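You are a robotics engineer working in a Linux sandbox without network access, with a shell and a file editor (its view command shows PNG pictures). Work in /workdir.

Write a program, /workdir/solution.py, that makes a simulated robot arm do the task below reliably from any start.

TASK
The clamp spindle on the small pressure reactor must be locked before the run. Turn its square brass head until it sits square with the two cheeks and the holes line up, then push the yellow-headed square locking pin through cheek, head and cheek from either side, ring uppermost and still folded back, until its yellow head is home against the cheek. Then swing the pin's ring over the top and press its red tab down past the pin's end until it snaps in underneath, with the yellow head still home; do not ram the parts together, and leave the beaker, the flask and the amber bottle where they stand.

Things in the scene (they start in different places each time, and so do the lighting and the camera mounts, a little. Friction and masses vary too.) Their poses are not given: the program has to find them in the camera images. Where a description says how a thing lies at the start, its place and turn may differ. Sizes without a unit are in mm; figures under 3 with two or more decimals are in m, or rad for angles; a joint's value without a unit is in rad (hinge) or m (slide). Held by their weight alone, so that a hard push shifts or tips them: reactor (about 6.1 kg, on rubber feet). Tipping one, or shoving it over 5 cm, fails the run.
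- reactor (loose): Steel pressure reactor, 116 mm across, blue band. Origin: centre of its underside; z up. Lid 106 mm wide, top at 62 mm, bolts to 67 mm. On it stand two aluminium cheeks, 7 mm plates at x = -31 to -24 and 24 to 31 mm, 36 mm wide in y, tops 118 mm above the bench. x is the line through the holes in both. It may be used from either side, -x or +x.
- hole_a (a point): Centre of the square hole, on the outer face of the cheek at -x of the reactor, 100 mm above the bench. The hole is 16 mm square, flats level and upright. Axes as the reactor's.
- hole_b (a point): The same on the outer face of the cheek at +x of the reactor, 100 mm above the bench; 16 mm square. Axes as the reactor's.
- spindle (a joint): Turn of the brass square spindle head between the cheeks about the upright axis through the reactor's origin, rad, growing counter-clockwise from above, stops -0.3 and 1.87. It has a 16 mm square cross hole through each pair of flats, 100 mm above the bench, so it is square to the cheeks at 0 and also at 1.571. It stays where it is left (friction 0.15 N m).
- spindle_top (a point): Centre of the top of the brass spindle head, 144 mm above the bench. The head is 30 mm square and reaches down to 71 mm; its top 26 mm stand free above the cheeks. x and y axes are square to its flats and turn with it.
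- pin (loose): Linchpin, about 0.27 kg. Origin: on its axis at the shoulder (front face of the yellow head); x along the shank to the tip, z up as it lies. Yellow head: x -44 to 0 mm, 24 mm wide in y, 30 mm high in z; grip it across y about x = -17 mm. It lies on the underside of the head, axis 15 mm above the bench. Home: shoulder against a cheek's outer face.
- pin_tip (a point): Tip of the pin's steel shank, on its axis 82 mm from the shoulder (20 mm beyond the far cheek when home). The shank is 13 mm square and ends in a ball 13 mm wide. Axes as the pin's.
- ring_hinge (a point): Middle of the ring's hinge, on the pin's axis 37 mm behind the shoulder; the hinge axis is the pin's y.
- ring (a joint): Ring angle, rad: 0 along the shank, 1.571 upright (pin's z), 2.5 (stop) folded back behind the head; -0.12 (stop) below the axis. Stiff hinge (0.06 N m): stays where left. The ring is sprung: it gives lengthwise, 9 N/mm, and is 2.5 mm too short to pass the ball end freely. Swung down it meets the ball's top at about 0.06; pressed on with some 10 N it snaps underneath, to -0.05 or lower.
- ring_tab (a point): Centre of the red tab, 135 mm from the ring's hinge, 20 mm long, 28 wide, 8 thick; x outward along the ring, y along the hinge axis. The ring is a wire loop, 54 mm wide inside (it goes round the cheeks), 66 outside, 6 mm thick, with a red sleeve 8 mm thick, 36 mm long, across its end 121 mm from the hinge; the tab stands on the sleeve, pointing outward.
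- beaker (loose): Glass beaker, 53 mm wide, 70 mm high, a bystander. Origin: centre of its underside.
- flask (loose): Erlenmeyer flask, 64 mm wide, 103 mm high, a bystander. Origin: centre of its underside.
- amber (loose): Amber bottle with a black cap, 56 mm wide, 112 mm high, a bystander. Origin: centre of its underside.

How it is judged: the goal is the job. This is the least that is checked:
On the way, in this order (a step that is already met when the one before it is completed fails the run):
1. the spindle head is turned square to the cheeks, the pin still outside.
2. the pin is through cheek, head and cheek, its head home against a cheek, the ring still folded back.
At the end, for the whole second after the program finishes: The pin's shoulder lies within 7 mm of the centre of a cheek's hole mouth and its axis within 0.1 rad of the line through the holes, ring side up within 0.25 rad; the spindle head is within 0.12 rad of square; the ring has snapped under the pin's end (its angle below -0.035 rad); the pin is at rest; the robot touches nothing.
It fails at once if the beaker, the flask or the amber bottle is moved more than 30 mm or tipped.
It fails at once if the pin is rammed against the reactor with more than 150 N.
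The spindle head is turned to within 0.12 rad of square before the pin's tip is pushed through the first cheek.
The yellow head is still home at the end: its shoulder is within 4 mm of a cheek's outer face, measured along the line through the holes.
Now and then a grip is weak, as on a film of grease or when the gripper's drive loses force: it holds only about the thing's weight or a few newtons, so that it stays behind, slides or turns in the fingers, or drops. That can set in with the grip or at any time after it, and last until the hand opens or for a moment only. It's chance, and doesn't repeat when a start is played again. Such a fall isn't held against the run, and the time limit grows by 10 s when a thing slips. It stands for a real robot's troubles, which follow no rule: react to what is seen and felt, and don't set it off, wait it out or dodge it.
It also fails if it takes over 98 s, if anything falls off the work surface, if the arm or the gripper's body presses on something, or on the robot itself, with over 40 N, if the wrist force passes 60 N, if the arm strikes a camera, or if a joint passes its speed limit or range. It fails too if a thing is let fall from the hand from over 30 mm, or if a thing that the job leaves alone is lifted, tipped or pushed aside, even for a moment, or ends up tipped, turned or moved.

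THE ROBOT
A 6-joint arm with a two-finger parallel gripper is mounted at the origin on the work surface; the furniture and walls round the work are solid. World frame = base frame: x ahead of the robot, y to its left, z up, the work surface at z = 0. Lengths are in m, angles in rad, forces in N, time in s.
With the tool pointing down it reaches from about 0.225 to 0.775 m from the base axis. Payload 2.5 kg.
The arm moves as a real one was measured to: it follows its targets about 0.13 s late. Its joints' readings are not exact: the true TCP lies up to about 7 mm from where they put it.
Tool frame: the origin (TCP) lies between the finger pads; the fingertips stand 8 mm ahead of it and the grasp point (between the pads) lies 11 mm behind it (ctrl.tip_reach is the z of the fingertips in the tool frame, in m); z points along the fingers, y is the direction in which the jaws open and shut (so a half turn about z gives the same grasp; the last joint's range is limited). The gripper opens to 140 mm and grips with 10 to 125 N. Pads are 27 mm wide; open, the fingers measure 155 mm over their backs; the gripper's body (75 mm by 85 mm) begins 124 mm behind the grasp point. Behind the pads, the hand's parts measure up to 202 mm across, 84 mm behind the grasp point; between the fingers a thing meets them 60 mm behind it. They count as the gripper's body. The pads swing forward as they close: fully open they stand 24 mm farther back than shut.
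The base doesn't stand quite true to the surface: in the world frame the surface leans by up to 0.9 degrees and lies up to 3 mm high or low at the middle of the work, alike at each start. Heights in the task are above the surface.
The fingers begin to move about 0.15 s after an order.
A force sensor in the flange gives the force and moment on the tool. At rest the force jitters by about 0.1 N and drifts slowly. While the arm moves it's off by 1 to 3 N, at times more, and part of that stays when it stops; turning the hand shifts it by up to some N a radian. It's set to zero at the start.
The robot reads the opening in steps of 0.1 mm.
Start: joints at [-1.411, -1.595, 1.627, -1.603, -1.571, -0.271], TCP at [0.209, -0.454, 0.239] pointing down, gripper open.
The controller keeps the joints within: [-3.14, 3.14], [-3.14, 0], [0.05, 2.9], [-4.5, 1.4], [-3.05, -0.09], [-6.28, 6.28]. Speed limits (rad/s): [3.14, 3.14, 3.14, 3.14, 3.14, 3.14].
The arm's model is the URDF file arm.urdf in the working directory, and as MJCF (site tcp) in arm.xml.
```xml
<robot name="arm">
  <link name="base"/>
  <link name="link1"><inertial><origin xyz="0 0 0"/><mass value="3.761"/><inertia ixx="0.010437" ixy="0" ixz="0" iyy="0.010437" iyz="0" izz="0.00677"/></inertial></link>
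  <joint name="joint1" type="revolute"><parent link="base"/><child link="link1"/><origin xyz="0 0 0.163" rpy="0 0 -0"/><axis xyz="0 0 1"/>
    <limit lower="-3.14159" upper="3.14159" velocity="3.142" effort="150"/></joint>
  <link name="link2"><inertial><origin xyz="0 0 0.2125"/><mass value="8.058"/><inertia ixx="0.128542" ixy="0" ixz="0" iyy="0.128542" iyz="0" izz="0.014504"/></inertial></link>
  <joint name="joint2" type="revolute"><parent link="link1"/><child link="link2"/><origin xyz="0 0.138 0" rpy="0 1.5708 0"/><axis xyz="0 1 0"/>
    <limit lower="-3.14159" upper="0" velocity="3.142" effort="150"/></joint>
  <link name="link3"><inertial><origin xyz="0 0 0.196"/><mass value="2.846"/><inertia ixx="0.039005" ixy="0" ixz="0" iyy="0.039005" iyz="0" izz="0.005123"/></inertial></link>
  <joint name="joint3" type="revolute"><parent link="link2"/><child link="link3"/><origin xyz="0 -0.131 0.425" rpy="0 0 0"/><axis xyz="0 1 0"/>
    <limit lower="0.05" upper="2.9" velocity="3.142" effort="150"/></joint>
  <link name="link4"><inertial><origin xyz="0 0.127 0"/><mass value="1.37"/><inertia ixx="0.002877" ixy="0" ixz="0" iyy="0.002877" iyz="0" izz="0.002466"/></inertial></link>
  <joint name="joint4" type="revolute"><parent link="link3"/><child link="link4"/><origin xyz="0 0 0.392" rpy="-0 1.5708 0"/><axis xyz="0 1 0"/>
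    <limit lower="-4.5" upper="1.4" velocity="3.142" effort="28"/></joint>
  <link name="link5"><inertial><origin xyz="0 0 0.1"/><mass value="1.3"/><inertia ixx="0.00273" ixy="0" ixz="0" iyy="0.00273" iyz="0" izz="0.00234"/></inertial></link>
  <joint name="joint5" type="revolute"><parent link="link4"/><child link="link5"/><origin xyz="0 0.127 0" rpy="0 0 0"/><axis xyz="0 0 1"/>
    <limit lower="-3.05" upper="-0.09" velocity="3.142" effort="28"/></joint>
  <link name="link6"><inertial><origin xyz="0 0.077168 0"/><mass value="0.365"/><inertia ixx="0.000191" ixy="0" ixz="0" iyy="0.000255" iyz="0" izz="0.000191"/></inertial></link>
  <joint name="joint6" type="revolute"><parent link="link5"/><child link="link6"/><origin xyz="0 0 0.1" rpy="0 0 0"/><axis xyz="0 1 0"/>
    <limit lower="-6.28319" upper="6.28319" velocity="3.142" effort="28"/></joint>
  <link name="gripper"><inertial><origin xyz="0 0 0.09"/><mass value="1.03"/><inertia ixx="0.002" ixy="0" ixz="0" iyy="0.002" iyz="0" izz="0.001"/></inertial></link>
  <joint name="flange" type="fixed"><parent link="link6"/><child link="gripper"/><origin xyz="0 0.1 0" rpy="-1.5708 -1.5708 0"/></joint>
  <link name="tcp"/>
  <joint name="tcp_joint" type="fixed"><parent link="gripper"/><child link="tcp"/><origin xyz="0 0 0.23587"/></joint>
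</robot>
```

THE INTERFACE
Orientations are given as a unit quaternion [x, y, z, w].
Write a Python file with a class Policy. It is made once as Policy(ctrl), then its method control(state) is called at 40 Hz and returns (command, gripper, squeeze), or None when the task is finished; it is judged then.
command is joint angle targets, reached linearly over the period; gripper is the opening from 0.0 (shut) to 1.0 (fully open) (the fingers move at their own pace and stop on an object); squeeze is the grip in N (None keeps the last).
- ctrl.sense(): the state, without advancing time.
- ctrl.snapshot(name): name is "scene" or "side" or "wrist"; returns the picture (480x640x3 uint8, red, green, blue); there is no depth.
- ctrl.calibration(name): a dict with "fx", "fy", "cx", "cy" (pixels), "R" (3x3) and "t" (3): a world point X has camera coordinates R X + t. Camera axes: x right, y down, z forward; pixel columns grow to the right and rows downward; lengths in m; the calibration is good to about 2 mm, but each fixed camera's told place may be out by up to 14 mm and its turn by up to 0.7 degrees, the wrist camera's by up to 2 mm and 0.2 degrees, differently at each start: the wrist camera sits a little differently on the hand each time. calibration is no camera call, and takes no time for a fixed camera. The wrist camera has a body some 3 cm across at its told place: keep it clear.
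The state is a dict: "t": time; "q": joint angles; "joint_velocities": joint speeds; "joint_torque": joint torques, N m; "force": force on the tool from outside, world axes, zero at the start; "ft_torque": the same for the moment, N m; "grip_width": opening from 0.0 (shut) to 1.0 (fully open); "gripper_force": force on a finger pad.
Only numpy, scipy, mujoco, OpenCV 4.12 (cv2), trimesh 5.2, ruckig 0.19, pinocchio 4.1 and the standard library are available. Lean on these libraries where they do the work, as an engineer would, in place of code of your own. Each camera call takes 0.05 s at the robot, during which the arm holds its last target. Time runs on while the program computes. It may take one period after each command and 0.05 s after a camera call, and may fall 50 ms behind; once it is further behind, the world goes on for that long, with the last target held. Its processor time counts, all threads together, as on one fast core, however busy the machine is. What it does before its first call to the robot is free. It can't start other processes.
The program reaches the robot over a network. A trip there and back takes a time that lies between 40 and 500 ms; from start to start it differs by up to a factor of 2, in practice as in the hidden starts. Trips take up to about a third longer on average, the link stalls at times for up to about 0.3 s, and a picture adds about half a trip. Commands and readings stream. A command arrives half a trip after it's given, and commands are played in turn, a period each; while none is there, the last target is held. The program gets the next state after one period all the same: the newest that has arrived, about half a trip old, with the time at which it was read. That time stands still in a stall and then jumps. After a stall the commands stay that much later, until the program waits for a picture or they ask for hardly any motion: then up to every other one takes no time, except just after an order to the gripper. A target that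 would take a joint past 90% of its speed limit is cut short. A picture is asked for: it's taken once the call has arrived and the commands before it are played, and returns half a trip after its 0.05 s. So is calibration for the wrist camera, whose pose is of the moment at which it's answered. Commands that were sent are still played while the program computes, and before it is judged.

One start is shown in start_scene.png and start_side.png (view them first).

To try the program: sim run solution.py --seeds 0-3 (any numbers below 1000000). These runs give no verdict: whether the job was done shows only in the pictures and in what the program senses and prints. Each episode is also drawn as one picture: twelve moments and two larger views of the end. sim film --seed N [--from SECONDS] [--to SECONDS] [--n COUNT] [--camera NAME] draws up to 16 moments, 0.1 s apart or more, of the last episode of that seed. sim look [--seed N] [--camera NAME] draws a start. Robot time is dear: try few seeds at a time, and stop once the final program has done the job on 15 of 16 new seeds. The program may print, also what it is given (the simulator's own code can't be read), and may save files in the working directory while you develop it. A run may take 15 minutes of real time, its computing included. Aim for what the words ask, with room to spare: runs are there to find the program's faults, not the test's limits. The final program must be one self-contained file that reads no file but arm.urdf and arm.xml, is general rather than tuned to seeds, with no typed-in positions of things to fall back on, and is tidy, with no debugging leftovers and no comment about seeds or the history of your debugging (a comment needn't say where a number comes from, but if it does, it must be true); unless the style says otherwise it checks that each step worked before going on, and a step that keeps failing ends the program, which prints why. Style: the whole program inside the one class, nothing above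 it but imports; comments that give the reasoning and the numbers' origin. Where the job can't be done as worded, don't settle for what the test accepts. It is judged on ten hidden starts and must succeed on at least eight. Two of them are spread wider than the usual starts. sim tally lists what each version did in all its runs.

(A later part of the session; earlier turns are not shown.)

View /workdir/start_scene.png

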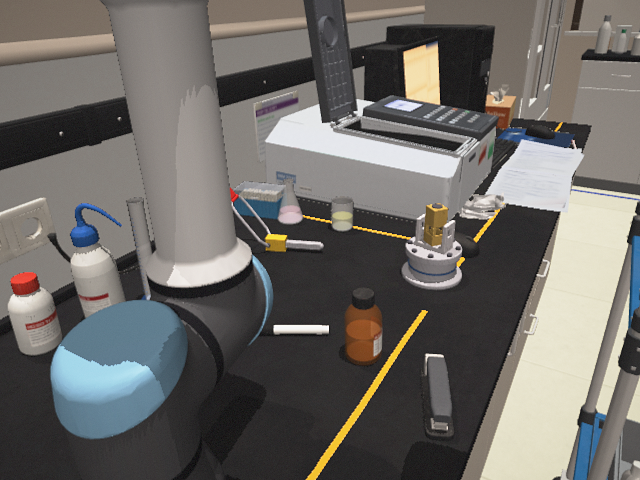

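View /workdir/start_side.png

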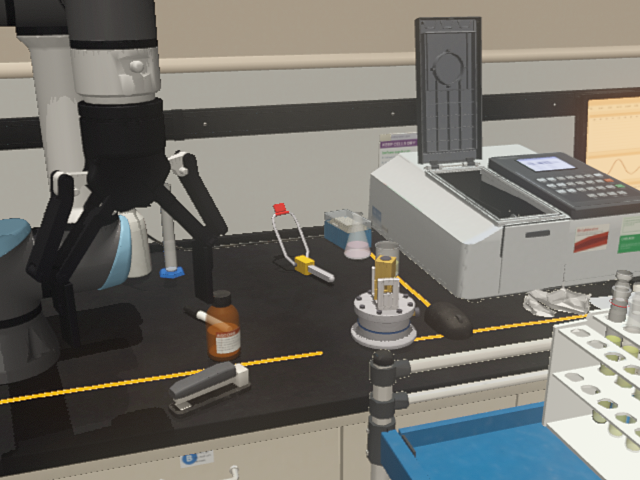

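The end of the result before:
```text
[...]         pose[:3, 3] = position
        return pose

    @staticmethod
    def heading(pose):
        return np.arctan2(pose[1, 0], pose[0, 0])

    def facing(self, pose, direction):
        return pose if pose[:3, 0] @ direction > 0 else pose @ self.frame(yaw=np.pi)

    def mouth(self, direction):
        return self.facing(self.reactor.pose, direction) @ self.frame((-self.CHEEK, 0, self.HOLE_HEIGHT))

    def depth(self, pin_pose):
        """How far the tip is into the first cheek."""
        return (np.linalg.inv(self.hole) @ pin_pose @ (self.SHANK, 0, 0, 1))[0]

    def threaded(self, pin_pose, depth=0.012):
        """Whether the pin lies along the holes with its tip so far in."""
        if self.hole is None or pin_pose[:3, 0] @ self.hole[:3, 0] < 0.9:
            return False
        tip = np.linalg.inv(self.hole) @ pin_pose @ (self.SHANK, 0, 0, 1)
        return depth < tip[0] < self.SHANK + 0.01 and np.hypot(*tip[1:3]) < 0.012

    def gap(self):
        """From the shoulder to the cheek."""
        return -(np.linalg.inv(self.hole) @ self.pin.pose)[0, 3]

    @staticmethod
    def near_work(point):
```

```bash
cd /workdir && wc -l solution.py && sed -n 1,420p solution.py
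```

```bash
cd /workdir && sed -n 420,900p solution.py
```

```text
895 solution.py
import itertools
from types import SimpleNamespace

import cv2
import mujoco
import numpy as np
from ruckig import InputParameter, Ruckig, Trajectory
from scipy.ndimage import map_coordinates
from scipy.optimize import least_squares
from scipy.spatial.transform import Rotation


class Policy:
    """Squares the spindle, pushes the linchpin home and snaps its ring shut.

    The job is a generator that yields once per control period. The fixed cameras only say where to look. Everything
    that is touched is measured with the wrist camera, by fitting the outline of a model to the edges in the picture:
    the arm's 7 mm error is then nearly the same in the measurement and in the move, and cancels.
    Poses are 4x4 matrices in the world frame. Lengths are in m, except in the models, which are written in mm.
    """

    DT = 0.025       # control period
    STROKE = 0.140   # full opening of the jaws

    # From the task's description.
    HOLE_HEIGHT = 0.100
    CHEEK = 0.031    # reactor axis to a cheek's outer face
    SHANK = 0.082    # shoulder to tip
    HINGE = -0.037   # along the pin, from the shoulder
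    GRIP = -0.017    # likewise; leaves the 27 mm pads 3 mm from both the shoulder and the hinge
    RING_STOP = 2.5
    HALF_PAD = 0.0135

    NARROW = 0.042   # jaws round the 24 mm head: 9 mm to spare on each side, and the hand stays slim
    SQUEEZE = 45.0   # N on the 2.7 N pin; it then holds without turning
    CLEAR = 0.180    # TCP height at which the fingers pass over everything; the spindle, at 144 mm, is the tallest
    SAFE_DEPTH = 0.024   # the spindle's hole begins 16 mm in; 8 mm further, the holes carry the pin by themselves
    HOME_GAP = 0.0025    # the task allows 4 mm; a pin that is home reads about 1 mm, as it tilts in its play
    SNAPPED = -0.06      # ring angle; it reads about -0.12, its stop, after the snap
    SAG = 0.0011         # the held pin rides so much lower than it was gripped, measured by feeling for the hole's walls
    PIN_QUALITY = 0.38   # fits to the true pose were seen at 0.49 and over, misses at up to 0.26
    REACTOR_DOUBT = (0.008, 0.008, 0.008, 0.02, 0.02, 0.2, 0.3)   # of a rough pose; see fit()

    DOWN = np.diag([1.0, -1.0, -1.0, 1.0])   # the tool pointing down, its x (the camera's side) along a frame's x
    DARK, METAL, YELLOW, RED = np.vstack([np.zeros(3), np.eye(3)])   # colour classes, as weights on a view's channels

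    class Failed(Exception):
        """A step cannot be done; the program ends."""

    class Regrip(Exception):
        """The grip on the pin is no good; the pin is to be set down and taken again."""

    def __init__(self, ctrl):
        cv2.setNumThreads(1)
        self.arm = mujoco.MjModel.from_xml_path("arm.xml")
        self.arm_data = mujoco.MjData(self.arm)
        self.shapes = self.build_shapes()
        self.ctrl = ctrl
        self.state = ctrl.sense()
        self.lenses = {name: ctrl.calibration(name) for name in ("scene", "side", "wrist")}
        self.q = np.array(self.state["q"])
        self.goal = self.tool_pose(self.q)
        self.mount = np.linalg.inv(self.goal) @ self.told_pose("wrist")
        self.opening, self.squeeze = self.STROKE, self.SQUEEZE
        self.image_shift = {}            # fixed cameras: pixels by which the told calibration is out
        self.obstacles = np.zeros((0, 2))
        self.reactor = self.pin = None
        self.hole = None                 # mouth of the hole in use, x pointing into it
        self.held = None                 # the pin's pose in the tool frame
        self.firm_width = None           # the jaws' width at the grip, for as long as the grip is watched
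        self.steps = self.job()

    def control(self, state):
        self.state = state
        try:
            # A slip may be over before the next reading, but it leaves the pads deeper on the head: 0.5 mm was seen for
            # a slide of 4 mm, while a sound grip reads the same to 0.1 mm throughout.
            if self.firm_width and not (self.grip_is_firm() and abs(self.width() - self.firm_width) < 0.00035):
                self.steps.throw(self.Regrip("the grip has slipped"))
            else:
                next(self.steps)
        except StopIteration:
            return None
        except self.Failed as reason:
            self.report(f"giving up: {reason}")
            return None
        return self.q, self.opening / self.STROKE, self.squeeze

    def report(self, message):
        print(f"{self.state['t']:5.1f} s: {message}")

    # ---------------------------------------------------------------- the job

    def job(self):
        self.calibrate_wrist()
        yield from self.find_reactor()
        yield from self.square_spindle()
        yield from self.seat_pin()
        yield from self.close_ring()

    def find_reactor(self):
        """Tries the likeliest yellow patches of the fixed cameras as the brass head, and checks from close by."""
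        fixed = [self.picture("side"), self.picture("scene")]
        for guess in self.search_reactor(fixed):
            # The hand faces across the arm, so that leaning it back takes no more reach.
            x, y = guess.pose[:2, 3]
            stand = self.facing(self.frame((x, y, 0), np.arctan2(x, -y)), self.goal[:3, 0])
            yield from self.move(stand @ self.frame((-0.06, 0.02, 0.22)) @ self.DOWN)
            top = yield from self.look()
            reactor = self.fit_reactor([top], self.shift_onto(top, [guess], 45))
            if reactor.quality < 0.65:
                continue
            # The eight bolts fix the turn only up to 45 degrees. The cheeks settle it, but they show against the lid
            # only from the side.
            yield from self.move(stand @ self.frame((-0.09, 0.02, 0.19), pitch=-0.4) @ self.DOWN)
            slant = yield from self.look()
            turns = [self.fit([top, slant], self.turned(reactor, a), self.REACTOR_DOUBT, reaches=(4, 2)) for a in np.arange(4) * np.pi / 4]
            # The true turn was seen to lead by about 0.18 in likeness and 0.03 in quality, so the two get a like say.
            self.reactor = max(turns, key=lambda t: self.likeness([*fixed, slant], t) + 4 * t.quality)
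            self.image_shift = {view.name: self.match(view, self.reactor, 25)[1] for view in fixed}
            self.note_obstacles(slant, [self.reactor])
            return
        raise self.Failed("the reactor was not found in the pictures")

    def square_spindle(self):
        """Turns the head the short way, which always lies within its stops."""
        stand = self.facing(self.reactor.pose, self.goal[:3, 0])
        for turns_left in range(4, -1, -1):
            error = (self.reactor.angle + np.pi / 4) % (np.pi / 2) - np.pi / 4
            if abs(error) < 0.035:   # takes up a third of the 3 mm play over the head's 30 mm
                self.report(f"spindle square to {error:.3f} rad")
                return
            if not turns_left:
                raise self.Failed(f"the spindle stays {error:.2f} rad out of square")
            self.opening = 0.055
            yield from self.move(stand @ self.frame((0, 0, self.CLEAR), error) @ self.DOWN)
            yield from self.fingers(0.055)
            # The fingertips stop 6 mm above the cheeks.
            if (yield from self.move(stand @ self.frame((0, 0, 0.132), error) @ self.DOWN, speed=0.06, limit=15)):
                yield from self.fingers(0.0, 25)   # 0.15 N m over the pads' width needs 6 N
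                yield from self.move(stand @ self.frame((0, 0, 0.132)) @ self.DOWN, turn=0.7, limit=30, give=np.diag([1, 1, 0]))
                yield from self.settle()
                yield from self.fingers(0.055)
            yield from self.move(stand @ self.frame((0, 0, self.CLEAR)) @ self.DOWN)
            views = yield from self.look_from(stand, (0, 0, self.CLEAR), (-0.072, 0.02, self.CLEAR))
            self.reactor = self.fit_reactor(views, self.reactor)
            stand = self.facing(self.reactor.pose, stand[:3, 0])

    def seat_pin(self):
        """Takes the pin from wherever it is, on the bench or part of the way in, until it is seen to be home."""
        yield from self.find_pin()
        rest = self.pin.pose
        for _ in range(5):
            try:
                yield from self.grip_pin()
                if not self.threaded(self.pin.pose):
                    yield from self.carry_pin()
                yield from self.insert_pin()
            except self.Regrip as reason:
                self.report(f"{reason}; taking the pin again")
                self.firm_width = None
                yield from self.set_down(rest)
            yield from self.release()
            yield from self.find_pin(self.pin)
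            if self.threaded(self.pin.pose) and self.gap() < self.HOME_GAP:
                self.report(f"pin home to {self.gap() * 1000:.1f} mm, ring at {self.pin.angle:.2f} rad")
                return
        raise self.Failed("the pin could not be pushed home")

    def find_pin(self, expected=None):
        """Measures the pin from above where it is expected, or else where the cameras show it."""
        guesses = [expected] if expected else self.search_pin([self.picture(name) for name in self.lenses])
        for attempt in range(4):
            if not guesses:
                break
            # Two pictures along the pin, from above its ring: one has all of it, and the pair gives its height.
            # On the bench the hand does not go behind the head, where the wall may be.
            guess = guesses[0]
            z = max(0.2, self.corners(guess)[:, 2].max() + 0.015)
            along = (0.09, 0.01) if guess.angle < 1 else (self.GRIP, -0.085 if self.threaded(guess.pose) else 0.055)
            level = self.frame(guess.pose[:3, 3] * (1, 1, 0), self.heading(guess.pose))
            places = sorted(((x, 0, z) for x in along), key=lambda p: np.linalg.norm(level @ (*p, 1) - self.goal[:, 3]))
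            yield from self.move(self.frame((0, 0, max(0, z - self.goal[2, 3]))) @ self.goal)
            views = yield from self.look_from(level, *places)
            pin = self.fit_pin(views, guess)
            if pin.quality < self.PIN_QUALITY:
                found = self.search_pin([*views, self.picture("side"), self.picture("scene")])
                pin = max([pin, *(self.fit_pin(views, g) for g in found)], key=lambda p: p.quality)
                guesses = found[attempt:]
            if pin.quality >= self.PIN_QUALITY:
                if np.linalg.norm((pin.pose - guess.pose)[:2, 3]) < 0.06:
                    self.pin = pin
                    for view in views:
                        self.note_obstacles(view, [self.reactor, pin])
                    return
                guesses = [pin]   # seen only from afar, which is too rough to grip by
        raise self.Failed("the pin was not found in the pictures")

    def grip_pin(self):
        if abs(self.pin.pose[2, 1]) > 0.5 or self.pin.pose[2, 2] < 0.2:
            raise self.Failed("the pin has come to lie on its side or back, where the hand cannot take it")
        if self.pin.angle < 1.7:
            raise self.Failed("the ring has been knocked forward and is in the hand's way")
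        # A fallen pin may lean on the lid or on its ring. The hand follows it up to 0.6 rad, which keeps its body off
        # the bench, and grips 6 mm farther from the hinge. That grip serves only to lay the pin flat again.
        pitch = -np.arcsin(self.pin.pose[2, 0])
        leaning = self.pin.pose[2, 2] < np.cos(0.15) and not self.threaded(self.pin.pose)
        place = (self.GRIP + 0.006 * leaning, 0, -0.001)   # the fingertips stop 6 mm above the head's underside
        grasp = self.pin.pose @ self.frame(place, pitch=np.clip(pitch, -0.6, 0.6) - pitch) @ self.DOWN
        self.opening = self.NARROW
        yield from self.move(grasp @ self.frame((0, 0, -0.14)))
        yield from self.fingers(self.NARROW)
        yield from self.move(grasp @ self.frame((0, 0, -0.035)))
        if not (yield from self.move(grasp, speed=0.05, limit=12)):
            raise self.Regrip("the fingers met something on the way down")
        for _ in range(3):
            yield from self.fingers(0.0, self.SQUEEZE)
            view = yield from self.look()
            if not 0.020 < self.width() < (0.032 if leaning else 0.026):   # the head reads 22 mm, the hinge 28 mm
                raise self.Regrip("the jaws did not close on the head")
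            if self.grip_is_firm():
                break
            self.report("the grip is weak; closing again")
            yield from self.fingers(self.NARROW)
        else:
            raise self.Regrip("the grip stays weak")
        self.held = self.frame((0, 0, self.SAG)) @ np.linalg.inv(grasp) @ self.pin.pose
        if leaning:
            raise self.Regrip("the pin does not lie flat")
        self.firm_width = self.width()
        self.check_held(view)

    def grip_is_firm(self):
        """A sound grip keeps the pad force within a few percent of the squeeze; weak ones were seen at half or less."""
        return self.state["gripper_force"] > 0.8 * self.SQUEEZE

    def check_held(self, view):
        """Spots on the head's top, near its front and its back, must be yellow, or it has slid by several mm. Only
        missing yellow counts, since glare and the tape add some; and little is asked, since glare also pales it."""
        pose = self.tool_pose(self.state["q"]) @ self.held
        spots = self.project(view, np.array([(pose @ (x, 0.002, 0.015, 1))[:3] for x in (-0.002, -0.040)]))
        yellow = self.mask(view, self.YELLOW, 25, 0.15)
        if not all(yellow[y, x] for x, y in np.rint(spots).astype(int)):
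            raise self.Regrip("the pin has slid in the fingers")

    def carry_pin(self):
        """Brings the tip to 8 mm before the hole and measures the hole again from there."""
        if self.hole is None:
            self.hole = self.choose_side()
        if not (yield from self.carry(self.hole @ self.frame((-self.SHANK - 0.008, 0, 0)))):
            raise self.Regrip("the pin met something on the way")
        view = yield from self.look()
        self.check_held(view)
        in_hand = self.thing("pin", self.tool_pose(self.state["q"]) @ self.held, self.pin.angle)
        self.update_reactor([view], [in_hand], [0.002] * 3 + [0, 0, 0.005, 0])

    def insert_pin(self):
        """Pushes along the holes and gives way across them; the ball finds the mouth."""
        to_hand = np.linalg.inv(self.held)
        across = self.hole[:3, 1:3] @ self.hole[:3, 1:3].T
        depth = self.depth(self.goal @ self.held)
        yield from self.move(self.hole @ self.frame((depth - self.SHANK, 0, 0)) @ to_hand, speed=0.02, turn=0.3, limit=20)
        zero = self.state["force"].copy()
        # Slowly into the first cheek, and slowly for the last 4 mm. The goal lies 4 mm beyond home, so that the push
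        # ends on the shoulder's contact; with the link's delay that comes to some 15 N.
        for goal, speed, limit in ((0.008, 0.012, 15), (self.SHANK - 0.004, 0.02, 15), (self.SHANK + 0.004, 0.006, 10)):
            travel = goal - self.depth(self.goal @ self.held)
            pose = self.frame(travel * self.hole[:3, 0]) @ self.goal
            if travel > 0 and not (yield from self.move(pose, speed=speed, limit=limit, give=across, zero=zero)):
                break
        depth = self.depth(self.goal @ self.held)
        if depth < self.SHANK - 0.004:
            raise self.Regrip(f"the pin is blocked {depth * 1000:.0f} mm in")

    def set_down(self, rest):
        """Lays a pin that is still in the fingers back where it lay at first, unless the holes carry it."""
        if self.held is None or self.threaded(self.tool_pose(self.state["q"]) @ self.held, self.SAFE_DEPTH):
            return
        self.squeeze = 100.0   # more squeeze is all that can help a slippery grip on the way
        pose, to_hand = self.goal @ self.held, np.linalg.inv(self.held)
        if self.threaded(pose, -0.01):
            back = (self.depth(pose) + 0.01) * self.hole[:3, 0]
            yield from self.move(self.frame(-back) @ self.goal, speed=0.06, limit=30)
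        above = self.frame((0, 0, 0.025)) @ rest   # it may hang 20 mm lower than it was gripped
        if self.width() > 0.002:   # else the jaws have shut on nothing
            if np.linalg.norm((pose - rest)[:2, 3]) > 0.01:
                yield from self.carry(above)
            elif pose[2, 3] > above[2, 3]:
                yield from self.move(above @ to_hand, speed=0.15, limit=20)
        if self.width() > 0.002:
            self.squeeze = 15.0   # the bench can then push it back in the fingers, and not against the arm
            yield from self.move(self.frame((0, 0, 0.002)) @ rest @ to_hand, speed=0.014, limit=6)

    def release(self):
        self.firm_width = None
        yield from self.settle()
        if self.held is not None:
            self.pin.pose, self.held = self.tool_pose(self.state["q"]) @ self.held, None
        yield from self.fingers(self.NARROW)
        yield from self.move(self.goal @ self.frame((0, 0, -0.12)))

    def carry(self, pose):
        """Takes the held pin up, across and down to a pose. Returns False if it meets something."""
        start = self.goal @ self.held
        # With its axis at 130 mm the pin clears the 112 mm bottle; it goes over the spindle only if it has to pass near.
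        ends = np.array([(p @ (x, 0, 0, 1))[:2] for p in (start, pose) for x in (-0.15, self.SHANK)], np.float32)
        distance = -cv2.pointPolygonTest(cv2.convexHull(ends), self.reactor.pose[:2, 3].tolist(), True)
        height = 0.130 if distance > 0.036 else self.CLEAR
        # A pin that leans on the lid is drawn back as it is levelled, so that its tip keeps off the cheek.
        back = self.SHANK * (1 - start[2, 2]) * 2
        up, over = (self.frame((*p[:2, 3], height), self.heading(p)) for p in (start, pose))
        to_hand = np.linalg.inv(self.held)
        path = [p @ to_hand for p in (up @ self.frame((-back, 0, 0)), over, pose)]
        return (yield from self.follow(path, speed=0.22, rounding=0.025, limit=20))

    def choose_side(self):
        """The side that needs the least turning, unless it is out of reach or something stands behind it."""
        def cost(hole):
            farthest = [np.hypot(*(hole @ (x, 0, 0, 1))[:2]) for x in (-0.18, 0.11)]   # the ends of the ring's swing
            local = (self.obstacles - hole[:2, 3]) @ hole[:2, :2]
            blocked = ((np.abs(local[:, 0] + 0.095) < 0.045) & (np.abs(local[:, 1]) < 0.01)).sum() > 10
            return 8 * (min(farthest) < 0.225 or max(farthest) > 0.775) + 4 * blocked - hole[:3, 0] @ self.pin.pose[:3, 0]
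        return min((self.mouth(sign * self.reactor.pose[:3, 0]) for sign in (1, -1)), key=cost)

    def close_ring(self):
        """Goes on until the ring is seen under the ball and the head is seen home."""
        for attempt in range(4):
            self.opening = 0.0
            if self.pin.angle > self.SNAPPED:
                yield from self.swing_ring(-0.135 - 0.015 * attempt)   # just past its stop, and 2 mm more at each retry
            else:
                yield from self.nudge_home()
            yield from self.find_pin(self.pin)
            if not self.threaded(self.pin.pose):
                raise self.Failed("the pin has come out of the holes")
            self.report(f"ring at {self.pin.angle:.3f} rad, pin home to {self.gap() * 1000:.1f} mm")
            if self.pin.angle <= self.SNAPPED and self.gap() < self.HOME_GAP:
                return
        raise self.Failed("the ring does not snap shut with the head home")

    def swing_ring(self, end):
        """Pushes the ring over with the shut fingers. That needs no grip, and all along it drives the pin homeward."""
        angles = np.linspace(self.pin.angle + 0.15, end, 80)
        path = np.array([self.pusher(a) for a in angles])
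        free = angles > 0.16   # it meets the ball at 0.06, or at 0.11 with the pin tilted in its play
        yield from self.approach(path[0])
        if not free.any() or (yield from self.follow(path[free], speed=0.1, limit=15)):
            yield from self.follow(path[~free], speed=0.016, limit=25)   # the snap takes some 10 N
        yield from self.settle()
        reached = angles[np.linalg.norm((path - self.goal)[:, :3, 3], axis=1).argmin()]
        self.pin.angle = max(reached, -0.11)

    def nudge_home(self):
        """With the ring shut, the back of the 44 mm head is free to be pushed on."""
        behind = self.hole @ self.frame((-self.gap() - 0.044 - self.HALF_PAD - 0.005, 0, 0.003)) @ self.DOWN
        yield from self.approach(behind)
        yield from self.move(behind @ self.frame((self.gap() + 0.008, 0, 0)), speed=0.006, limit=8)
        yield from self.move(behind, speed=0.03)
        self.pin.pose = self.hole

    def approach(self, pose):
        """Comes down on a pose from above the ring, with the fingers shut."""
        over = self.frame((0, 0, max(self.goal[2, 3] - pose[2, 3], 0.03))) @ pose
        yield from self.follow([self.frame((0, 0, over[2, 3] - self.goal[2, 3])) @ self.goal, over], rounding=0.02)
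        yield from self.fingers(0.0, 30)
        yield from self.move(self.frame((0, 0, 0.015)) @ pose, speed=0.2)
        if not (yield from self.move(pose, speed=0.05, limit=12)):
            raise self.Failed("the fingers met something beside the ring")

    def pusher(self, angle):
        """The tool's pose, pointing down, when its fingers hold the ring at an angle. The tab is 8 mm thick and spans
        125 to 145 mm from the hinge; x and z are those of the fingertips' leading edge."""
        c, s = np.cos(angle), np.sin(angle)
        if angle > np.pi / 2:
            # The tab's end bears on the fingers' side. They rise faster than it does, so friction lifts and cannot jam.
            overlap = np.interp(angle, (np.pi / 2, self.RING_STOP), (0.011, 0.018))
            x, z = 0.145 * c - 0.004 * s, 0.145 * s + 0.004 * c - overlap
        else:
            # The edge bears on the tab's back, then slides out beyond it: the 27 mm tips keep clear of the ball, and
            # drag the pin homeward while the ring stretches.
            r = np.interp(angle, (-0.13, 0.15, 0.6), (0.157, 0.152, 0.134))
            x, z = r * c - 0.004 * s, min(r, 0.145 if angle > 0 else 0.130) * s + 0.004 * c
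        return self.hole @ self.frame((self.HINGE - self.gap() + x - self.HALF_PAD, 0, z + self.ctrl.tip_reach)) @ self.DOWN

    # ---------------------------------------------------------------- geometry

    @staticmethod
    def frame(position=(0, 0, 0), yaw=0.0, pitch=0.0):
        pose = np.eye(4)
        pose[:3, :3] = Rotation.from_euler("ZY", (yaw, pitch)).as_matrix()
        pose[:3, 3] = position
        return pose

    @staticmethod
    def heading(pose):
        return np.arctan2(pose[1, 0], pose[0, 0])

    def facing(self, pose, direction):
        return pose if pose[:3, 0] @ direction > 0 else pose @ self.frame(yaw=np.pi)

    def mouth(self, direction):
        return self.facing(self.reactor.pose, direction) @ self.frame((-self.CHEEK, 0, self.HOLE_HEIGHT))

    def depth(self, pin_pose):
        """How far the tip is into the first cheek."""
        return (np.linalg.inv(self.hole) @ pin_pose @ (self.SHANK, 0, 0, 1))[0]

    def threaded(self, pin_pose, depth=0.012):
        """Whether the pin lies along the holes with its tip so far in."""
        if self.hole is None or pin_pose[:3, 0] @ self.hole[:3, 0] < 0.9:
            return False
        tip = np.linalg.inv(self.hole) @ pin_pose @ (self.SHANK, 0, 0, 1)
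        return depth < tip[0] < self.SHANK + 0.01 and np.hypot(*tip[1:3]) < 0.012

    def gap(self):
        """From the shoulder to the cheek."""
        return -(np.linalg.inv(self.hole) @ self.pin.pose)[0, 3]

    @staticmethod
    def near_work(point):
```

```text
    def near_work(point):
        """Within the arm's reach, ahead of it."""
        return point[0] > 0 and 0.225 < np.hypot(*point[:2]) < 0.775

    # ---------------------------------------------------------------- motion

    def tool_pose(self, q):
        self.arm_data.qpos[:] = q
        mujoco.mj_kinematics(self.arm, self.arm_data)
        pose = np.eye(4)
        pose[:3, :3] = self.arm_data.site_xmat[0].reshape(3, 3)
        pose[:3, 3] = self.arm_data.site_xpos[0]
        return pose

    def aim(self, pose):
        """Sets the joint targets for a pose near the last one, by Newton's method."""
        q, jacobian = self.q.copy(), np.zeros((6, 6))
        for _ in range(10):
            now = self.tool_pose(q)
            error = np.r_[pose[:3, 3] - now[:3, 3], Rotation.from_matrix(pose[:3, :3] @ now[:3, :3].T).as_rotvec()]
            if np.abs(error).max() < 1e-5:
                break
            mujoco.mj_comPos(self.arm, self.arm_data)
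            mujoco.mj_jacSite(self.arm, self.arm_data, jacobian[:3], jacobian[3:], 0)
            q += np.linalg.solve(jacobian, error)
        low, high = self.arm.jnt_range.T
        if np.abs(error).max() > 1e-4 or (q < low).any() or (q > high).any():
            raise self.Failed(f"the arm cannot reach {pose[:3, 3].round(3)}")
        self.q, self.goal = q, pose

    @staticmethod
    def between(a, b, part):
        pose = a + part * (b - a)
        turn = Rotation.from_matrix(b[:3, :3] @ a[:3, :3].T).as_rotvec()
        pose[:3, :3] = Rotation.from_rotvec(part * turn).as_matrix() @ a[:3, :3]
        return pose

    def round_corners(self, poses, size):
        """Replaces each corner of a path by a quadratic Bezier curve that begins at most `size` before it."""
        path = [poses[0]]
        for before, corner, after in zip(poses, poses[1:], poses[2:]):
            a, b = (self.between(corner, p, min(0.5, size / (np.linalg.norm((p - corner)[:3, 3]) + 1e-9))) for p in (before, after))
            path += [self.between(self.between(a, corner, u), self.between(corner, b, u), u) for u in np.linspace(0, 1, 7)]
        return [*path, poses[-1]]

    def move(self, pose, **how):
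        return (yield from self.follow([pose], **how))

    def follow(self, poses, speed=0.3, turn=1.3, rounding=0.0, limit=None, give=None, zero=None):
        """Moves the tool through poses. Stops and returns False if the force changes from `zero` by more than `limit`.
        `give` projects the force on the directions in which the tool gives way."""
        path = [self.goal, *poses]
        path = self.round_corners(path, rounding) if rounding else path
        # The path's parameter is the time it would take at full speed; ruckig eases it in and out over 0.4 s.
        spans = [max(np.linalg.norm((b - a)[:3, 3]) / speed, Rotation.from_matrix(b[:3, :3] @ a[:3, :3].T).magnitude() / turn, 1e-6)
                 for a, b in itertools.pairwise(path)]
        ends = np.cumsum(spans)
        request, profile = InputParameter(1), Trajectory(1)
        request.target_position = [ends[-1]]
        request.max_velocity, request.max_acceleration, request.max_jerk = [1.0], [4.0], [30.0]
        Ruckig(1).calculate(request, profile)
        zero = self.state["force"].copy() if zero is None else zero
        t, waited, given = 0.0, 0.0, np.zeros(3)
        while t < profile.duration:
            now, force = self.tool_pose(self.state["q"]), self.state["force"] - zero
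            if limit and (np.linalg.norm(force) > limit or waited > 1.5):
                self.aim(now)
                return False
            # The arm was measured to yield 1 mm to 5 to 12 N. A target that keeps within 0.35 s of travel of the last
            # reading therefore bounds the force, even while the link stalls.
            if limit and np.linalg.norm((self.goal - now)[:3, 3]) > max(0.35 * speed, 0.004):
                waited += self.DT
            else:
                t, waited = min(t + self.DT, profile.duration), 0.0
            if give is not None:
                # Forces under 2 N may be the sensor's error. 0.2 mm/s per N is stable at 12 N/mm and a 0.4 s delay.
                side = give @ force
                given += side * max(0, 1 - 2 / (np.linalg.norm(side) + 1e-9)) * 2e-4 * self.DT
            s = profile.at_time(t)[0][0]
            k = min(np.searchsorted(ends, s), len(ends) - 1)
            pose = self.between(path[k], path[k + 1], 1 - (ends[k] - s) / spans[k])
            pose[:3, 3] += given
            self.aim(pose)
            yield
        return True

    def settle(self):
        """Waits until the arm is still: at its target, or, held off it by a contact, for 0.6 s."""
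        start = self.state["t"]
        while self.state["t"] < start + 1.5:
            yield
            still = np.abs(self.state["joint_velocities"]).max() < 0.006
            if still and (np.abs(self.state["q"] - self.q).max() < 3e-4 or self.state["t"] > start + 0.6):
                return

    def width(self):
        return self.state["grip_width"] * self.STROKE

    def fingers(self, opening, squeeze=None):
        """Waits until the jaws are at an opening or have stopped on something. They may take 1 s to start after a stall."""
        self.opening, self.squeeze = opening, squeeze or self.squeeze
        last, deadline = self.width(), self.state["t"] + 1.2
        while abs(self.width() - opening) > 0.0015 and self.state["t"] < deadline:
            yield
            if abs(self.width() - last) > 0.002:
                last, deadline = self.width(), self.state["t"] + 0.2

    # ---------------------------------------------------------------- models

    @staticmethod
    def hull_of_balls(radius, centres, points=50):
        """Points of a convex solid, from mm: balls at the centres, each covered by a Fibonacci spiral."""
        z = 1 - (2 * np.arange(points) + 1) / points
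        a = np.arange(points) * np.pi * (3 - np.sqrt(5))
        ball = np.c_[np.sqrt(1 - z * z) * np.cos(a), np.sqrt(1 - z * z) * np.sin(a), z]
        return np.vstack([ball * radius * (1 + 1.5 / points) + c for c in centres]) / 1000   # chords cut the ball a little

    def box(self, x, y, z, rounding=0.0):
        centres = itertools.product(*[(min(span) + rounding, max(span) - rounding) for span in (x, y, z)])
        return self.hull_of_balls(rounding, centres, 30 if rounding else 1)

    @staticmethod
    def cylinder(radius, z, x=0, y=0, sides=24):
        angles = np.arange(sides) * 2 * np.pi / sides
        return np.array([(x + radius * np.cos(a), y + radius * np.sin(a), h) for h in z for a in angles]) / 1000

    @staticmethod
    def shape(fixed, hinged=(), pivot=(0, 0, 0), axis=(0, 0, 1)):
        """Joins convex solids, each (points, colour, layer). Higher layers hide lower ones in a view from above."""
        solids = [*fixed, *hinged]
        bounds = np.cumsum([0] + [len(s[0]) for s in solids])
        return SimpleNamespace(points=np.vstack([s[0] for s in solids]), first_hinged=bounds[len(fixed)],
                               solids=[(a, b, *s[1:]) for a, b, s in zip(bounds, bounds[1:], solids)],
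                               pivot=np.array(pivot), axis=np.array(axis))

    def build_shapes(self):
        """Sizes that the task gives are used as given. The bolt circle, the disc on the spindle, the flanges' thickness,
        the rounding of edges, the ring's bends and the fingertips were measured in wrist camera pictures."""
        box, cylinder = self.box, self.cylinder
        bolts = [(45.7 * np.cos(a), 45.7 * np.sin(a)) for a in (np.arange(8) + 0.5) * np.pi / 4]
        reactor = [(cylinder(58, (0, 11), sides=48), self.METAL, 0),
                   (cylinder(46, (11, 50)), self.METAL, 0),
                   (cylinder(53, (50, 62), sides=48), self.METAL, 0),
                   *[(cylinder(4.7, (62, 67), x, y, 16), self.DARK, 1) for x, y in bolts],
                   *[(box((24 * s, 31 * s), (-18, 18), (62, 118)), self.METAL, 3) for s in (-1, 1)],
                   (cylinder(9.7, (144, 146)), self.DARK, 4)]
        spindle = [(box((-15, 15), (-15, 15), (71, 144), 1), self.YELLOW, 3)]
        pin = [(box((-44, 0), (-12, 12), (-15, 15), 1.8), self.YELLOW, 3),
               (box((-1, 76.5), (-6.5, 6.5), (-6.5, 6.5), 1), self.METAL, 2),
               (self.hull_of_balls(6.5, [(75.5, 0, 0)], 150), self.METAL, 3)]
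        ring = [(box((125 - 37, 145 - 37), (-14, 14), (-4, 4), 1), self.RED, 3),
                (cylinder(4, (-18, 18), 121 - 37)[:, (0, 2, 1)], self.RED, 3)]
        bends = [(0, 16), (24, 30), (96, 30), (115, 26), (121, 18)]
        for s, ends in itertools.product((-1, 1), itertools.pairwise(bends)):
            ring.append((self.hull_of_balls(3, [(r - 37, s * y, 0) for r, y in ends]), self.METAL, 3))
        fingertips = [(box((-13, 13), (70 * s, 76.7 * s), (-50, -16)), -self.METAL, 0) for s in (-1, 1)]   # dark on light
        return {"reactor": self.shape(reactor, spindle), "pin": self.shape(pin, ring, (self.HINGE, 0, 0), (0, -1, 0)),
                "fingertips": self.shape(fingertips)}

    def thing(self, name, pose, angle=0.0):
        """A model at a pose, with its joint (spindle or ring) at an angle."""
        return SimpleNamespace(name=name, shape=self.shapes[name], pose=pose, angle=angle, quality=0.0)

    @staticmethod
    def corners(thing):
        shape = thing.shape
        points = shape.points.copy()
        hinge = Rotation.from_rotvec(shape.axis * thing.angle).as_matrix()
        points[shape.first_hinged:] = (points[shape.first_hinged:] - shape.pivot) @ hinge.T + shape.pivot
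        return points @ thing.pose[:3, :3].T + thing.pose[:3, 3]

    # ---------------------------------------------------------------- pictures

    def told_pose(self, name):
        pose = np.eye(4)
        pose[:3, :3], pose[:3, 3] = self.lenses[name]["R"], self.lenses[name]["t"]
        return np.linalg.inv(pose)

    def calibrate_wrist(self):
        """Takes out the 2 mm error of the camera's mount: at the start the open fingertips show against the floor."""
        tips = self.fit([self.picture("wrist")], self.thing("fingertips", self.goal), [0.002] * 3 + [0, 0, 0.003, 0])
        if tips.quality > 0.15:   # under half of their outline has a light background
            self.mount = np.linalg.inv(tips.pose) @ self.told_pose("wrist")

    def picture(self, name):
        """A view: the camera's geometry, and three channels that say how light, how yellow and how red a pixel is."""
        r, g, b = cv2.split(self.ctrl.snapshot(name).astype(np.float32))
        self.state = self.ctrl.sense()
        colours = cv2.merge([np.minimum(g, b), np.maximum(np.minimum(r, g) - b, 0), np.maximum(r - 1.5 * g, 0)])
        lens = self.lenses[name]
        pose = self.tool_pose(self.state["q"]) @ self.mount if name == "wrist" else self.told_pose(name)
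        focal = np.array([lens["fx"], lens["fy"]])
        return SimpleNamespace(name=name, colours=colours, pose=pose, focal=focal,
                               centre=np.array([lens["cx"], lens["cy"]]) + self.image_shift.get(name, 0),
                               scale=focal[0] * -pose[2, 2] / pose[2, 3])   # pixels per m on the bench, mid-picture

    def look(self):
        yield from self.settle()
        return self.picture("wrist")

    def look_from(self, origin, *places):
        """Wrist pictures with the jaws out of the way. The hand does not turn between them, so the mount's error is the
        same in all."""
        self.opening, views = self.STROKE, []
        for place in places:
            yield from self.move(origin @ self.frame(place) @ self.DOWN)
            yield from self.fingers(self.STROKE)
            views.append((yield from self.look()))
        return views

    @staticmethod
    def project(view, points):
        local = (points - view.pose[:3, 3]) @ view.pose[:3, :3]
        return local[..., :2] / np.maximum(local[..., 2:], 0.02) * view.focal + view.centre

    @staticmethod
    def rays(view, pixels):
        """Rows of origin and unit direction."""
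        directions = np.c_[(pixels - view.centre) / view.focal, np.ones(len(pixels))] @ view.pose[:3, :3].T
        return np.c_[np.tile(view.pose[:3, 3], (len(pixels), 1)), directions / np.linalg.norm(directions, axis=1, keepdims=True)]

    @staticmethod
    def at_height(rays, z):
        return rays[..., :3] + rays[..., 3:] * (z - rays[..., 2:3]) / np.minimum(rays[..., 5:], -1e-3)

    @staticmethod
    def kernel(view, size):
        return np.ones((max(1, round(size * view.scale)) | 1,) * 2, np.uint8)

    @staticmethod
    def mask(view, colour, least=50, share=0.7):
        """Pixels with at least so much of a colour, and such a share of their strongest channel. The pin's yellow and
        red were seen to read 70 or more."""
        strength = view.colours @ colour
        return ((strength > least) & (strength > share * view.colours.max(axis=2))).astype(np.uint8)

    def patches(self, view, mask):
        """Without the yellow tape on the bench, which is about 10 mm wide."""
        return cv2.morphologyEx(mask, cv2.MORPH_OPEN, self.kernel(view, 0.012))

    def patch_rays(self, view, mask):
        return self.rays(view, cv2.connectedComponentsWithStats(self.patches(view, mask))[3][1:])

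    def note_obstacles(self, view, known):
        """Remembers where light or coloured things over 28 mm wide stand on the black bench: that is the bystanders, but
        not the tape or a pen."""
        standing = (view.colours.sum(axis=2) > 2 * np.median(view.colours[..., 0]) + 30) & (self.paint(view, known)[0] == 0)
        standing = cv2.morphologyEx(standing.astype(np.uint8), cv2.MORPH_OPEN, self.kernel(view, 0.028))
        pixels = np.argwhere(standing[::3, ::3])[:, ::-1] * 3
        self.obstacles = np.vstack([self.obstacles, self.at_height(self.rays(view, pixels), 0.02)[:, :2]])

    # ---------------------------------------------------------------- rough poses

    def paint(self, view, things):
        """Draws the solids back to front. Returns a picture of their numbers, the colour of each number, and the solids."""
        solids = []
        for thing in things:
            points = self.corners(thing)
            pixels = self.project(view, points)
            for a, b, colour, layer in thing.shape.solids:
                hull = a + cv2.convexHull(pixels[a:b].astype(np.float32), returnPoints=False)[:, 0]
                distance = np.linalg.norm(points[a:b].mean(axis=0) - view.pose[:3, 3])
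                solids.append(SimpleNamespace(hull=hull, outline=pixels[hull], colour=colour, order=(layer, -distance)))
        labels = np.zeros(view.colours.shape[:2], np.uint8)
        for k, solid in sorted(enumerate(solids, 1), key=lambda s: s[1].order):
            cv2.fillConvexPoly(labels, np.rint(solid.outline * 16).astype(np.int32), k, shift=4)
        return labels, np.array([self.DARK] + [s.colour for s in solids], np.float32), solids

    def match(self, view, thing, reach):
        """Best correlation of the painted thing with the picture within `reach` pixels, and the shift that gives it."""
        labels, palette, _ = self.paint(view, [thing])
        near = cv2.dilate(labels, np.ones((9, 9), np.uint8))   # what lies farther behind it does not count
        x, y, w, h = cv2.boundingRect(near)
        if min(w, h) < 20:
            return 0.0, np.zeros(2)
        rows = np.clip(np.arange(y - reach, y + h + reach), 0, labels.shape[0] - 1)
        columns = np.clip(np.arange(x - reach, x + w + reach), 0, labels.shape[1] - 1)
        # Dull brass is to count as fully yellow and beige walls not at all, lit and shaded metal alike, and colours double.
        window = np.clip(view.colours[np.ix_(rows, columns)] @ np.float32([[1, -1.2, 0], [-1, 4, 0], [0, 0, 1]]), 0, 120)
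        crop, weights = np.s_[y:y + h, x:x + w], np.float32([1, 2, 2])
        scores = cv2.matchTemplate(window * weights, palette[labels[crop]] * weights, cv2.TM_CCOEFF_NORMED, mask=near[crop])
        _, score, _, place = cv2.minMaxLoc(np.where(np.abs(scores) <= 1, scores, 0))   # a blank window divides by zero
        return score, np.array(place, float) - reach

    def likeness(self, views, thing):
        return sum(self.match(view, thing, 18)[0] for view in views)   # 18 pixels cover a fixed camera's error

    def shift_onto(self, view, things, reach):
        """The best matching of the things, slid over the bench to where it matches."""
        (_, shift), thing = max(((self.match(view, t, reach), t) for t in things), key=lambda m: m[0][0])
        middle = self.corners(thing).mean(axis=0)
        place = self.at_height(self.rays(view, self.project(view, middle[None]) + shift)[0], middle[2])
        return self.thing(thing.name, self.frame(place - middle) @ thing.pose, thing.angle)

    def turned(self, reactor, yaw):
        """The reactor turned under its spindle."""
        return self.thing("reactor", reactor.pose @ self.frame(yaw=yaw), reactor.angle - yaw)

    def search_reactor(self, views):
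        """Rough poses of the reactor, best first. Every yellowish patch is tried as its brass head."""
        guesses = []
        for view in views:
            rays = self.patch_rays(view, self.mask(view, self.YELLOW, 25, 0.45))   # shaded brass was seen at 32 and 0.54
            for foot in filter(self.near_work, self.at_height(rays, 0.122) * (1, 1, 0)):   # mid-height of what shows of it
                guess = self.shift_onto(view, [self.thing("reactor", self.frame(foot, np.pi / 4))], 25)
                guesses.append((self.likeness(views, guess), guess))
        distinct = []
        for _, guess in sorted(guesses, key=lambda g: -g[0]):
            if len(distinct) < 3 and all(np.linalg.norm((guess.pose - d.pose)[:3, 3]) > 0.04 for d in distinct):
                distinct.append(guess)
        return distinct

    def probe_points(self, x):
        """Points of the pin (head, tab, 3 on the shank, 4 on the wire) for rows of head centre, yaw, pitch, roll, ring."""
        ring = np.array([(0.135, 0), (0.04, 0.03), (0.04, -0.03), (0.09, 0.03), (0.09, -0.03)])
        local = np.zeros((len(x), 9, 3))
        local[:, (0, 2, 3, 4), 0] = -0.022, 0.025, 0.05, 0.075
        local[:, (1, 5, 6, 7, 8)] = np.stack(np.broadcast_arrays(
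            self.HINGE + ring[:, 0] * np.cos(x[:, 6:]), ring[:, 1], ring[:, 0] * np.sin(x[:, 6:])), axis=-1)
        return (local - local[:, :1]) @ Rotation.from_euler("ZYX", x[:, 3:6]).inv().as_matrix() + x[:, None, :3]

    def search_pin(self, views):
        """Rough poses of the pin, best first. Every yellow patch is tried as its head, in every attitude, by how far
        points of the pin fall from pixels of their colour."""
        maps, rays = [], []
        for view in views:
            labels, palette, _ = self.paint(view, [self.reactor])
            brass = cv2.dilate((palette @ self.YELLOW)[labels], self.kernel(view, 0.012)) > 0
            head = np.where(brass, 0, self.patches(view, self.mask(view, self.YELLOW)))
            thin = cv2.morphologyEx(view.colours[..., 0], cv2.MORPH_TOPHAT, self.kernel(view, 0.03)) > 45
            maps.append([cv2.distanceTransform((m == 0).astype(np.uint8), cv2.DIST_L2, 3) / view.scale
                         for m in (head, self.mask(view, self.RED), thin)])
            rays.append(self.patch_rays(view, head))

        def misfit(x):
            points, errors = self.probe_points(x), []
            for view, distances in zip(views, maps):
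                pixels = self.project(view, points).T[::-1]
                for distance, which, weight in zip(distances, (slice(1), slice(1, 2), slice(2, 9)), (2, 2, 1)):
                    d = map_coordinates(distance, pixels[:, which], order=1, cval=1.0)
                    errors.append(weight * np.tanh(d / 0.015))   # a hidden point costs no more than one 15 mm out
            return np.vstack([*errors, 0.5 * x[:, 4:6].T]).T   # in doubt, it lies flat

        # The head is on the bench, or, if it is higher, where the rays of two views meet.
        heads = [self.at_height(ray, 0.018) for ray in np.vstack(rays)]
        for a, b in (pair for two in itertools.combinations(rays, 2) for pair in itertools.product(*two)):
            along = np.linalg.lstsq(np.c_[a[3:], -b[3:]], b[:3] - a[:3])[0]
            p, q = a[:3] + along[0] * a[3:], b[:3] + along[1] * b[3:]
            if np.linalg.norm(p - q) < 0.012 and 0.03 < p[2] < 0.11:
                heads.append((p + q) / 2)
        attitudes = np.array(list(itertools.product(np.arange(48) * np.pi / 24, (0, -0.3, -0.6, -1.0), (0, -1.2, 1.2), (1.9, 2.2, 2.5))))
        starts = []
        for head in filter(self.near_work, heads):
            x = np.c_[np.tile(head, (len(attitudes), 1)), attitudes]
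            costs = (misfit(x) ** 2).sum(axis=1)
            starts.append((costs.min(), x[costs.argmin()]))
        spread, found = np.array([0.015] * 3 + [0.3] * 4), []
        for _, x in sorted(starts, key=lambda s: s[0])[:4]:
            result = least_squares(lambda z: np.r_[misfit((x + z * spread)[None])[0], 0.3 * z], np.zeros(7), max_nfev=10)
            x = x + result.x * spread
            pose = self.frame(x[:3])
            pose[:3, :3] = Rotation.from_euler("ZYX", x[3:6]).as_matrix()
            found.append((result.cost, self.thing("pin", pose @ self.frame((0.022, 0, 0)), x[6])))
        return [pin for _, pin in sorted(found, key=lambda f: f[0])]

    # ---------------------------------------------------------------- exact poses

    def fit_reactor(self, views, guess):
        """Edges are found only from close by, so the spindle's turn and the bolts' are first searched for in steps."""
        turns = [self.thing("reactor", guess.pose, angle) for angle in np.arange(8) * np.pi / 16]
        reactor = self.fit(views, self.shift_onto(views[0], turns, 8), self.REACTOR_DOUBT, reaches=(8, 4))
        turns = [self.turned(reactor, yaw) for yaw in np.arange(-3, 4) * np.pi / 28]
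        reactor = max(turns, key=lambda t: sum(len(o.pixels) for view in views if (o := self.edges(view, t, (), 4))))
        return self.fit(views, reactor, self.REACTOR_DOUBT)

    def update_reactor(self, views, others, spread):
        reactor = self.fit(views, self.reactor, spread, others)
        if reactor.quality > 0.55:
            self.reactor = reactor
            self.hole = self.mouth(self.hole[:3, 0])

    def fit_pin(self, views, guess):
        if self.threaded(guess.pose):
            self.update_reactor(views, [guess], [0.003] * 3 + [0, 0, 0.03, 0.03])
            # The shank is mostly hidden, but the holes leave it little choice. The heavy head tips it over the mouth's
            # lower edge until the 3 mm of play are used up, at the ball or in the far cheek.
            pin = guess
            for reaches in ((12, 8, 5), (3, 2)):
                depth = self.depth(pin.pose)
                pitch = -0.003 / np.clip(depth - 0.0065, 0.009, 2 * self.CHEEK)
                resting = self.hole @ self.frame((0, 0, -0.0015), pitch=pitch) @ self.frame((depth - self.SHANK, 0, 0))
                doubt = [0.01, 0.001, 0.0001 - 0.003 * pitch, 0.02, -0.1 * pitch, 0.03, 0.2]
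                pin = self.fit(views, self.thing("pin", resting, pin.angle), doubt, [self.reactor], reaches)
        else:
            turns = [self.thing("pin", guess.pose @ self.frame(yaw=yaw), guess.angle) for yaw in (-0.08, 0, 0.08)]
            pin = self.fit(views, self.shift_onto(views[0], turns, 25), [0.01] * 3 + [0.2] * 4, [self.reactor], (12, 8, 5, 3, 2))
            # If it lies flat, it leans as the bench does, and that is better known from the reactor.
            local = np.linalg.inv(self.reactor.pose) @ pin.pose
            if local[2, 2] > np.cos(0.08) and abs(local[2, 3] - 0.015) < 0.008:
                flat = self.reactor.pose @ self.frame((*local[:2, 3], 0.015), self.heading(local))
                pin = self.fit(views, self.thing("pin", flat, pin.angle), [0.005] * 3 + [0, 0, 0.05, 0.1], [self.reactor])
        # The long edges also fit a pin that is wrongly placed along them, but its head and tab then miss their colours.
        for colour in (self.YELLOW, self.RED):
            hits = []
            for view in views:
                labels, palette, _ = self.paint(view, [pin, self.reactor])
                hits.extend(self.mask(view, colour)[((palette @ colour)[labels] > 0) & (labels <= len(pin.shape.solids))])
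            pin.quality *= min(1.0, np.sum(hits) / (0.85 * len(hits) + 1))
        return pin

    def edges(self, view, thing, others, reach):
        """Every 2 pixels along the thing's visible outlines, looks across them for the expected change of colour."""
        labels, palette, solids = self.paint(view, [thing, *others])
        samples = []   # rows of pixel, outward normal, the two corners, the part of the way between them, solid
        for k, solid in enumerate(solids[:len(thing.shape.solids)], 1):
            sides = np.roll(solid.outline, -1, axis=0) - solid.outline
            lengths = np.linalg.norm(sides, axis=1)
            ends = np.cumsum(lengths)
            along = np.arange(1, ends[-1], 2.0)
            i = np.searchsorted(ends, along)
            part = 1 - (ends[i] - along) / lengths[i]
            samples.append(np.c_[solid.outline[i] + part[:, None] * sides[i], sides[i, ::-1] * (1, -1) / lengths[i, None],
                                 solid.hull[i], np.roll(solid.hull, -1)[i], part, np.full(len(i), k)])
        samples = np.vstack(samples)
        samples = samples[((samples[:, :2] > 4) & (samples[:, :2] < np.array(labels.shape[::-1]) - 5)).all(axis=1)]
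        inside, outside = (labels[tuple(np.rint(samples[:, :2] + d * samples[:, 2:4]).astype(int).T[::-1])] for d in (-1.5, 2))
        contrast = palette[inside] - palette[outside]
        visible = (inside == samples[:, 7]) & contrast.any(axis=1)
        if not visible.any():
            return None
        samples, contrast = samples[visible], contrast[visible]
        pixels, normals = samples[:, :2], samples[:, 2:4]
        steps = np.arange(-reach - 1, reach + 1.1, 0.5)
        grid = (pixels[:, None] + steps[:, None] * normals[:, None]).astype(np.float32)
        profile = (cv2.remap(view.colours, grid, None, cv2.INTER_LINEAR, borderMode=cv2.BORDER_REPLICATE) * contrast[:, None]).sum(axis=2)
        drop, steps = profile[:, :-4] - profile[:, 4:], steps[2:-2]
        # The steepest drop, with a preference for near ones, placed between samples by a parabola.
        peak = np.clip((drop * np.exp(-0.5 * (steps / reach) ** 2)).argmax(axis=1), 1, len(steps) - 2)
        before, top, after = (drop[np.arange(len(peak)), peak + d] for d in (-1, 0, 1))
        found = (top > 20) & (top >= before) & (top >= after)
        offset = steps[peak] + 0.25 * (before - after) / np.minimum(before - 2 * top + after, -1e-6)
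        return SimpleNamespace(view=view, expected=len(found), pixels=(pixels + offset[:, None] * normals)[found],
                               normals=normals[found], ends=samples[found, 4:6].astype(int), part=samples[found, 6:7],
                               polarity=np.sign(contrast[found] @ (1, 2, 4)))

    def fit(self, views, guess, spread, others=(), reaches=(8, 5, 3, 2)):
        """Moves a model onto the edges, looking less far each round. `spread` is the doubt about the guess, along and
        about its own axes and in its joint; 0 holds a value. `others` may hide it. The result's quality is the share of
        its outline that has an edge within a pixel: 0.5 to 0.9 was seen for true poses."""
        spread = np.r_[spread, 0.3]   # the last unknown is how many pixels light things bleed into dark ones
        free = np.flatnonzero(spread)

        def unpack(z):
            x, step = np.zeros(8), np.eye(4)
            x[free] = z * spread[free]
            step[:3, :3], step[:3, 3] = Rotation.from_rotvec(x[3:6]).as_matrix(), x[:3]
            return self.thing(guess.name, guess.pose @ step, guess.angle + x[6]), x[7]

        def misfit(z):
            thing, bleed = unpack(z)
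            points, errors = self.corners(thing), [np.zeros(0)]
            for o in outlines:
                pixels = self.project(o.view, points)
                model = pixels[o.ends[:, 0]] * (1 - o.part) + pixels[o.ends[:, 1]] * o.part
                errors.append(((model - o.pixels) * o.normals).sum(axis=1) + bleed * o.polarity)
            return np.concatenate(errors)

        z = np.zeros(len(free))
        for reach in reaches:
            outlines = [o for view in views if (o := self.edges(view, unpack(z)[0], others, reach))]
            for scale in (reach / 2, reach / 4):
                weights = 1 / np.hypot(1, misfit(z) / scale)   # Cauchy weights: shadows' edges count little
                z = least_squares(lambda z: np.r_[weights * misfit(z), 0.5 * z], z, method="lm", ftol=0.01).x
        thing = unpack(z)[0]
        thing.quality = (np.abs(misfit(z)) < 1).sum() / max(sum(o.expected for o in outlines), 50)
        return thing
```

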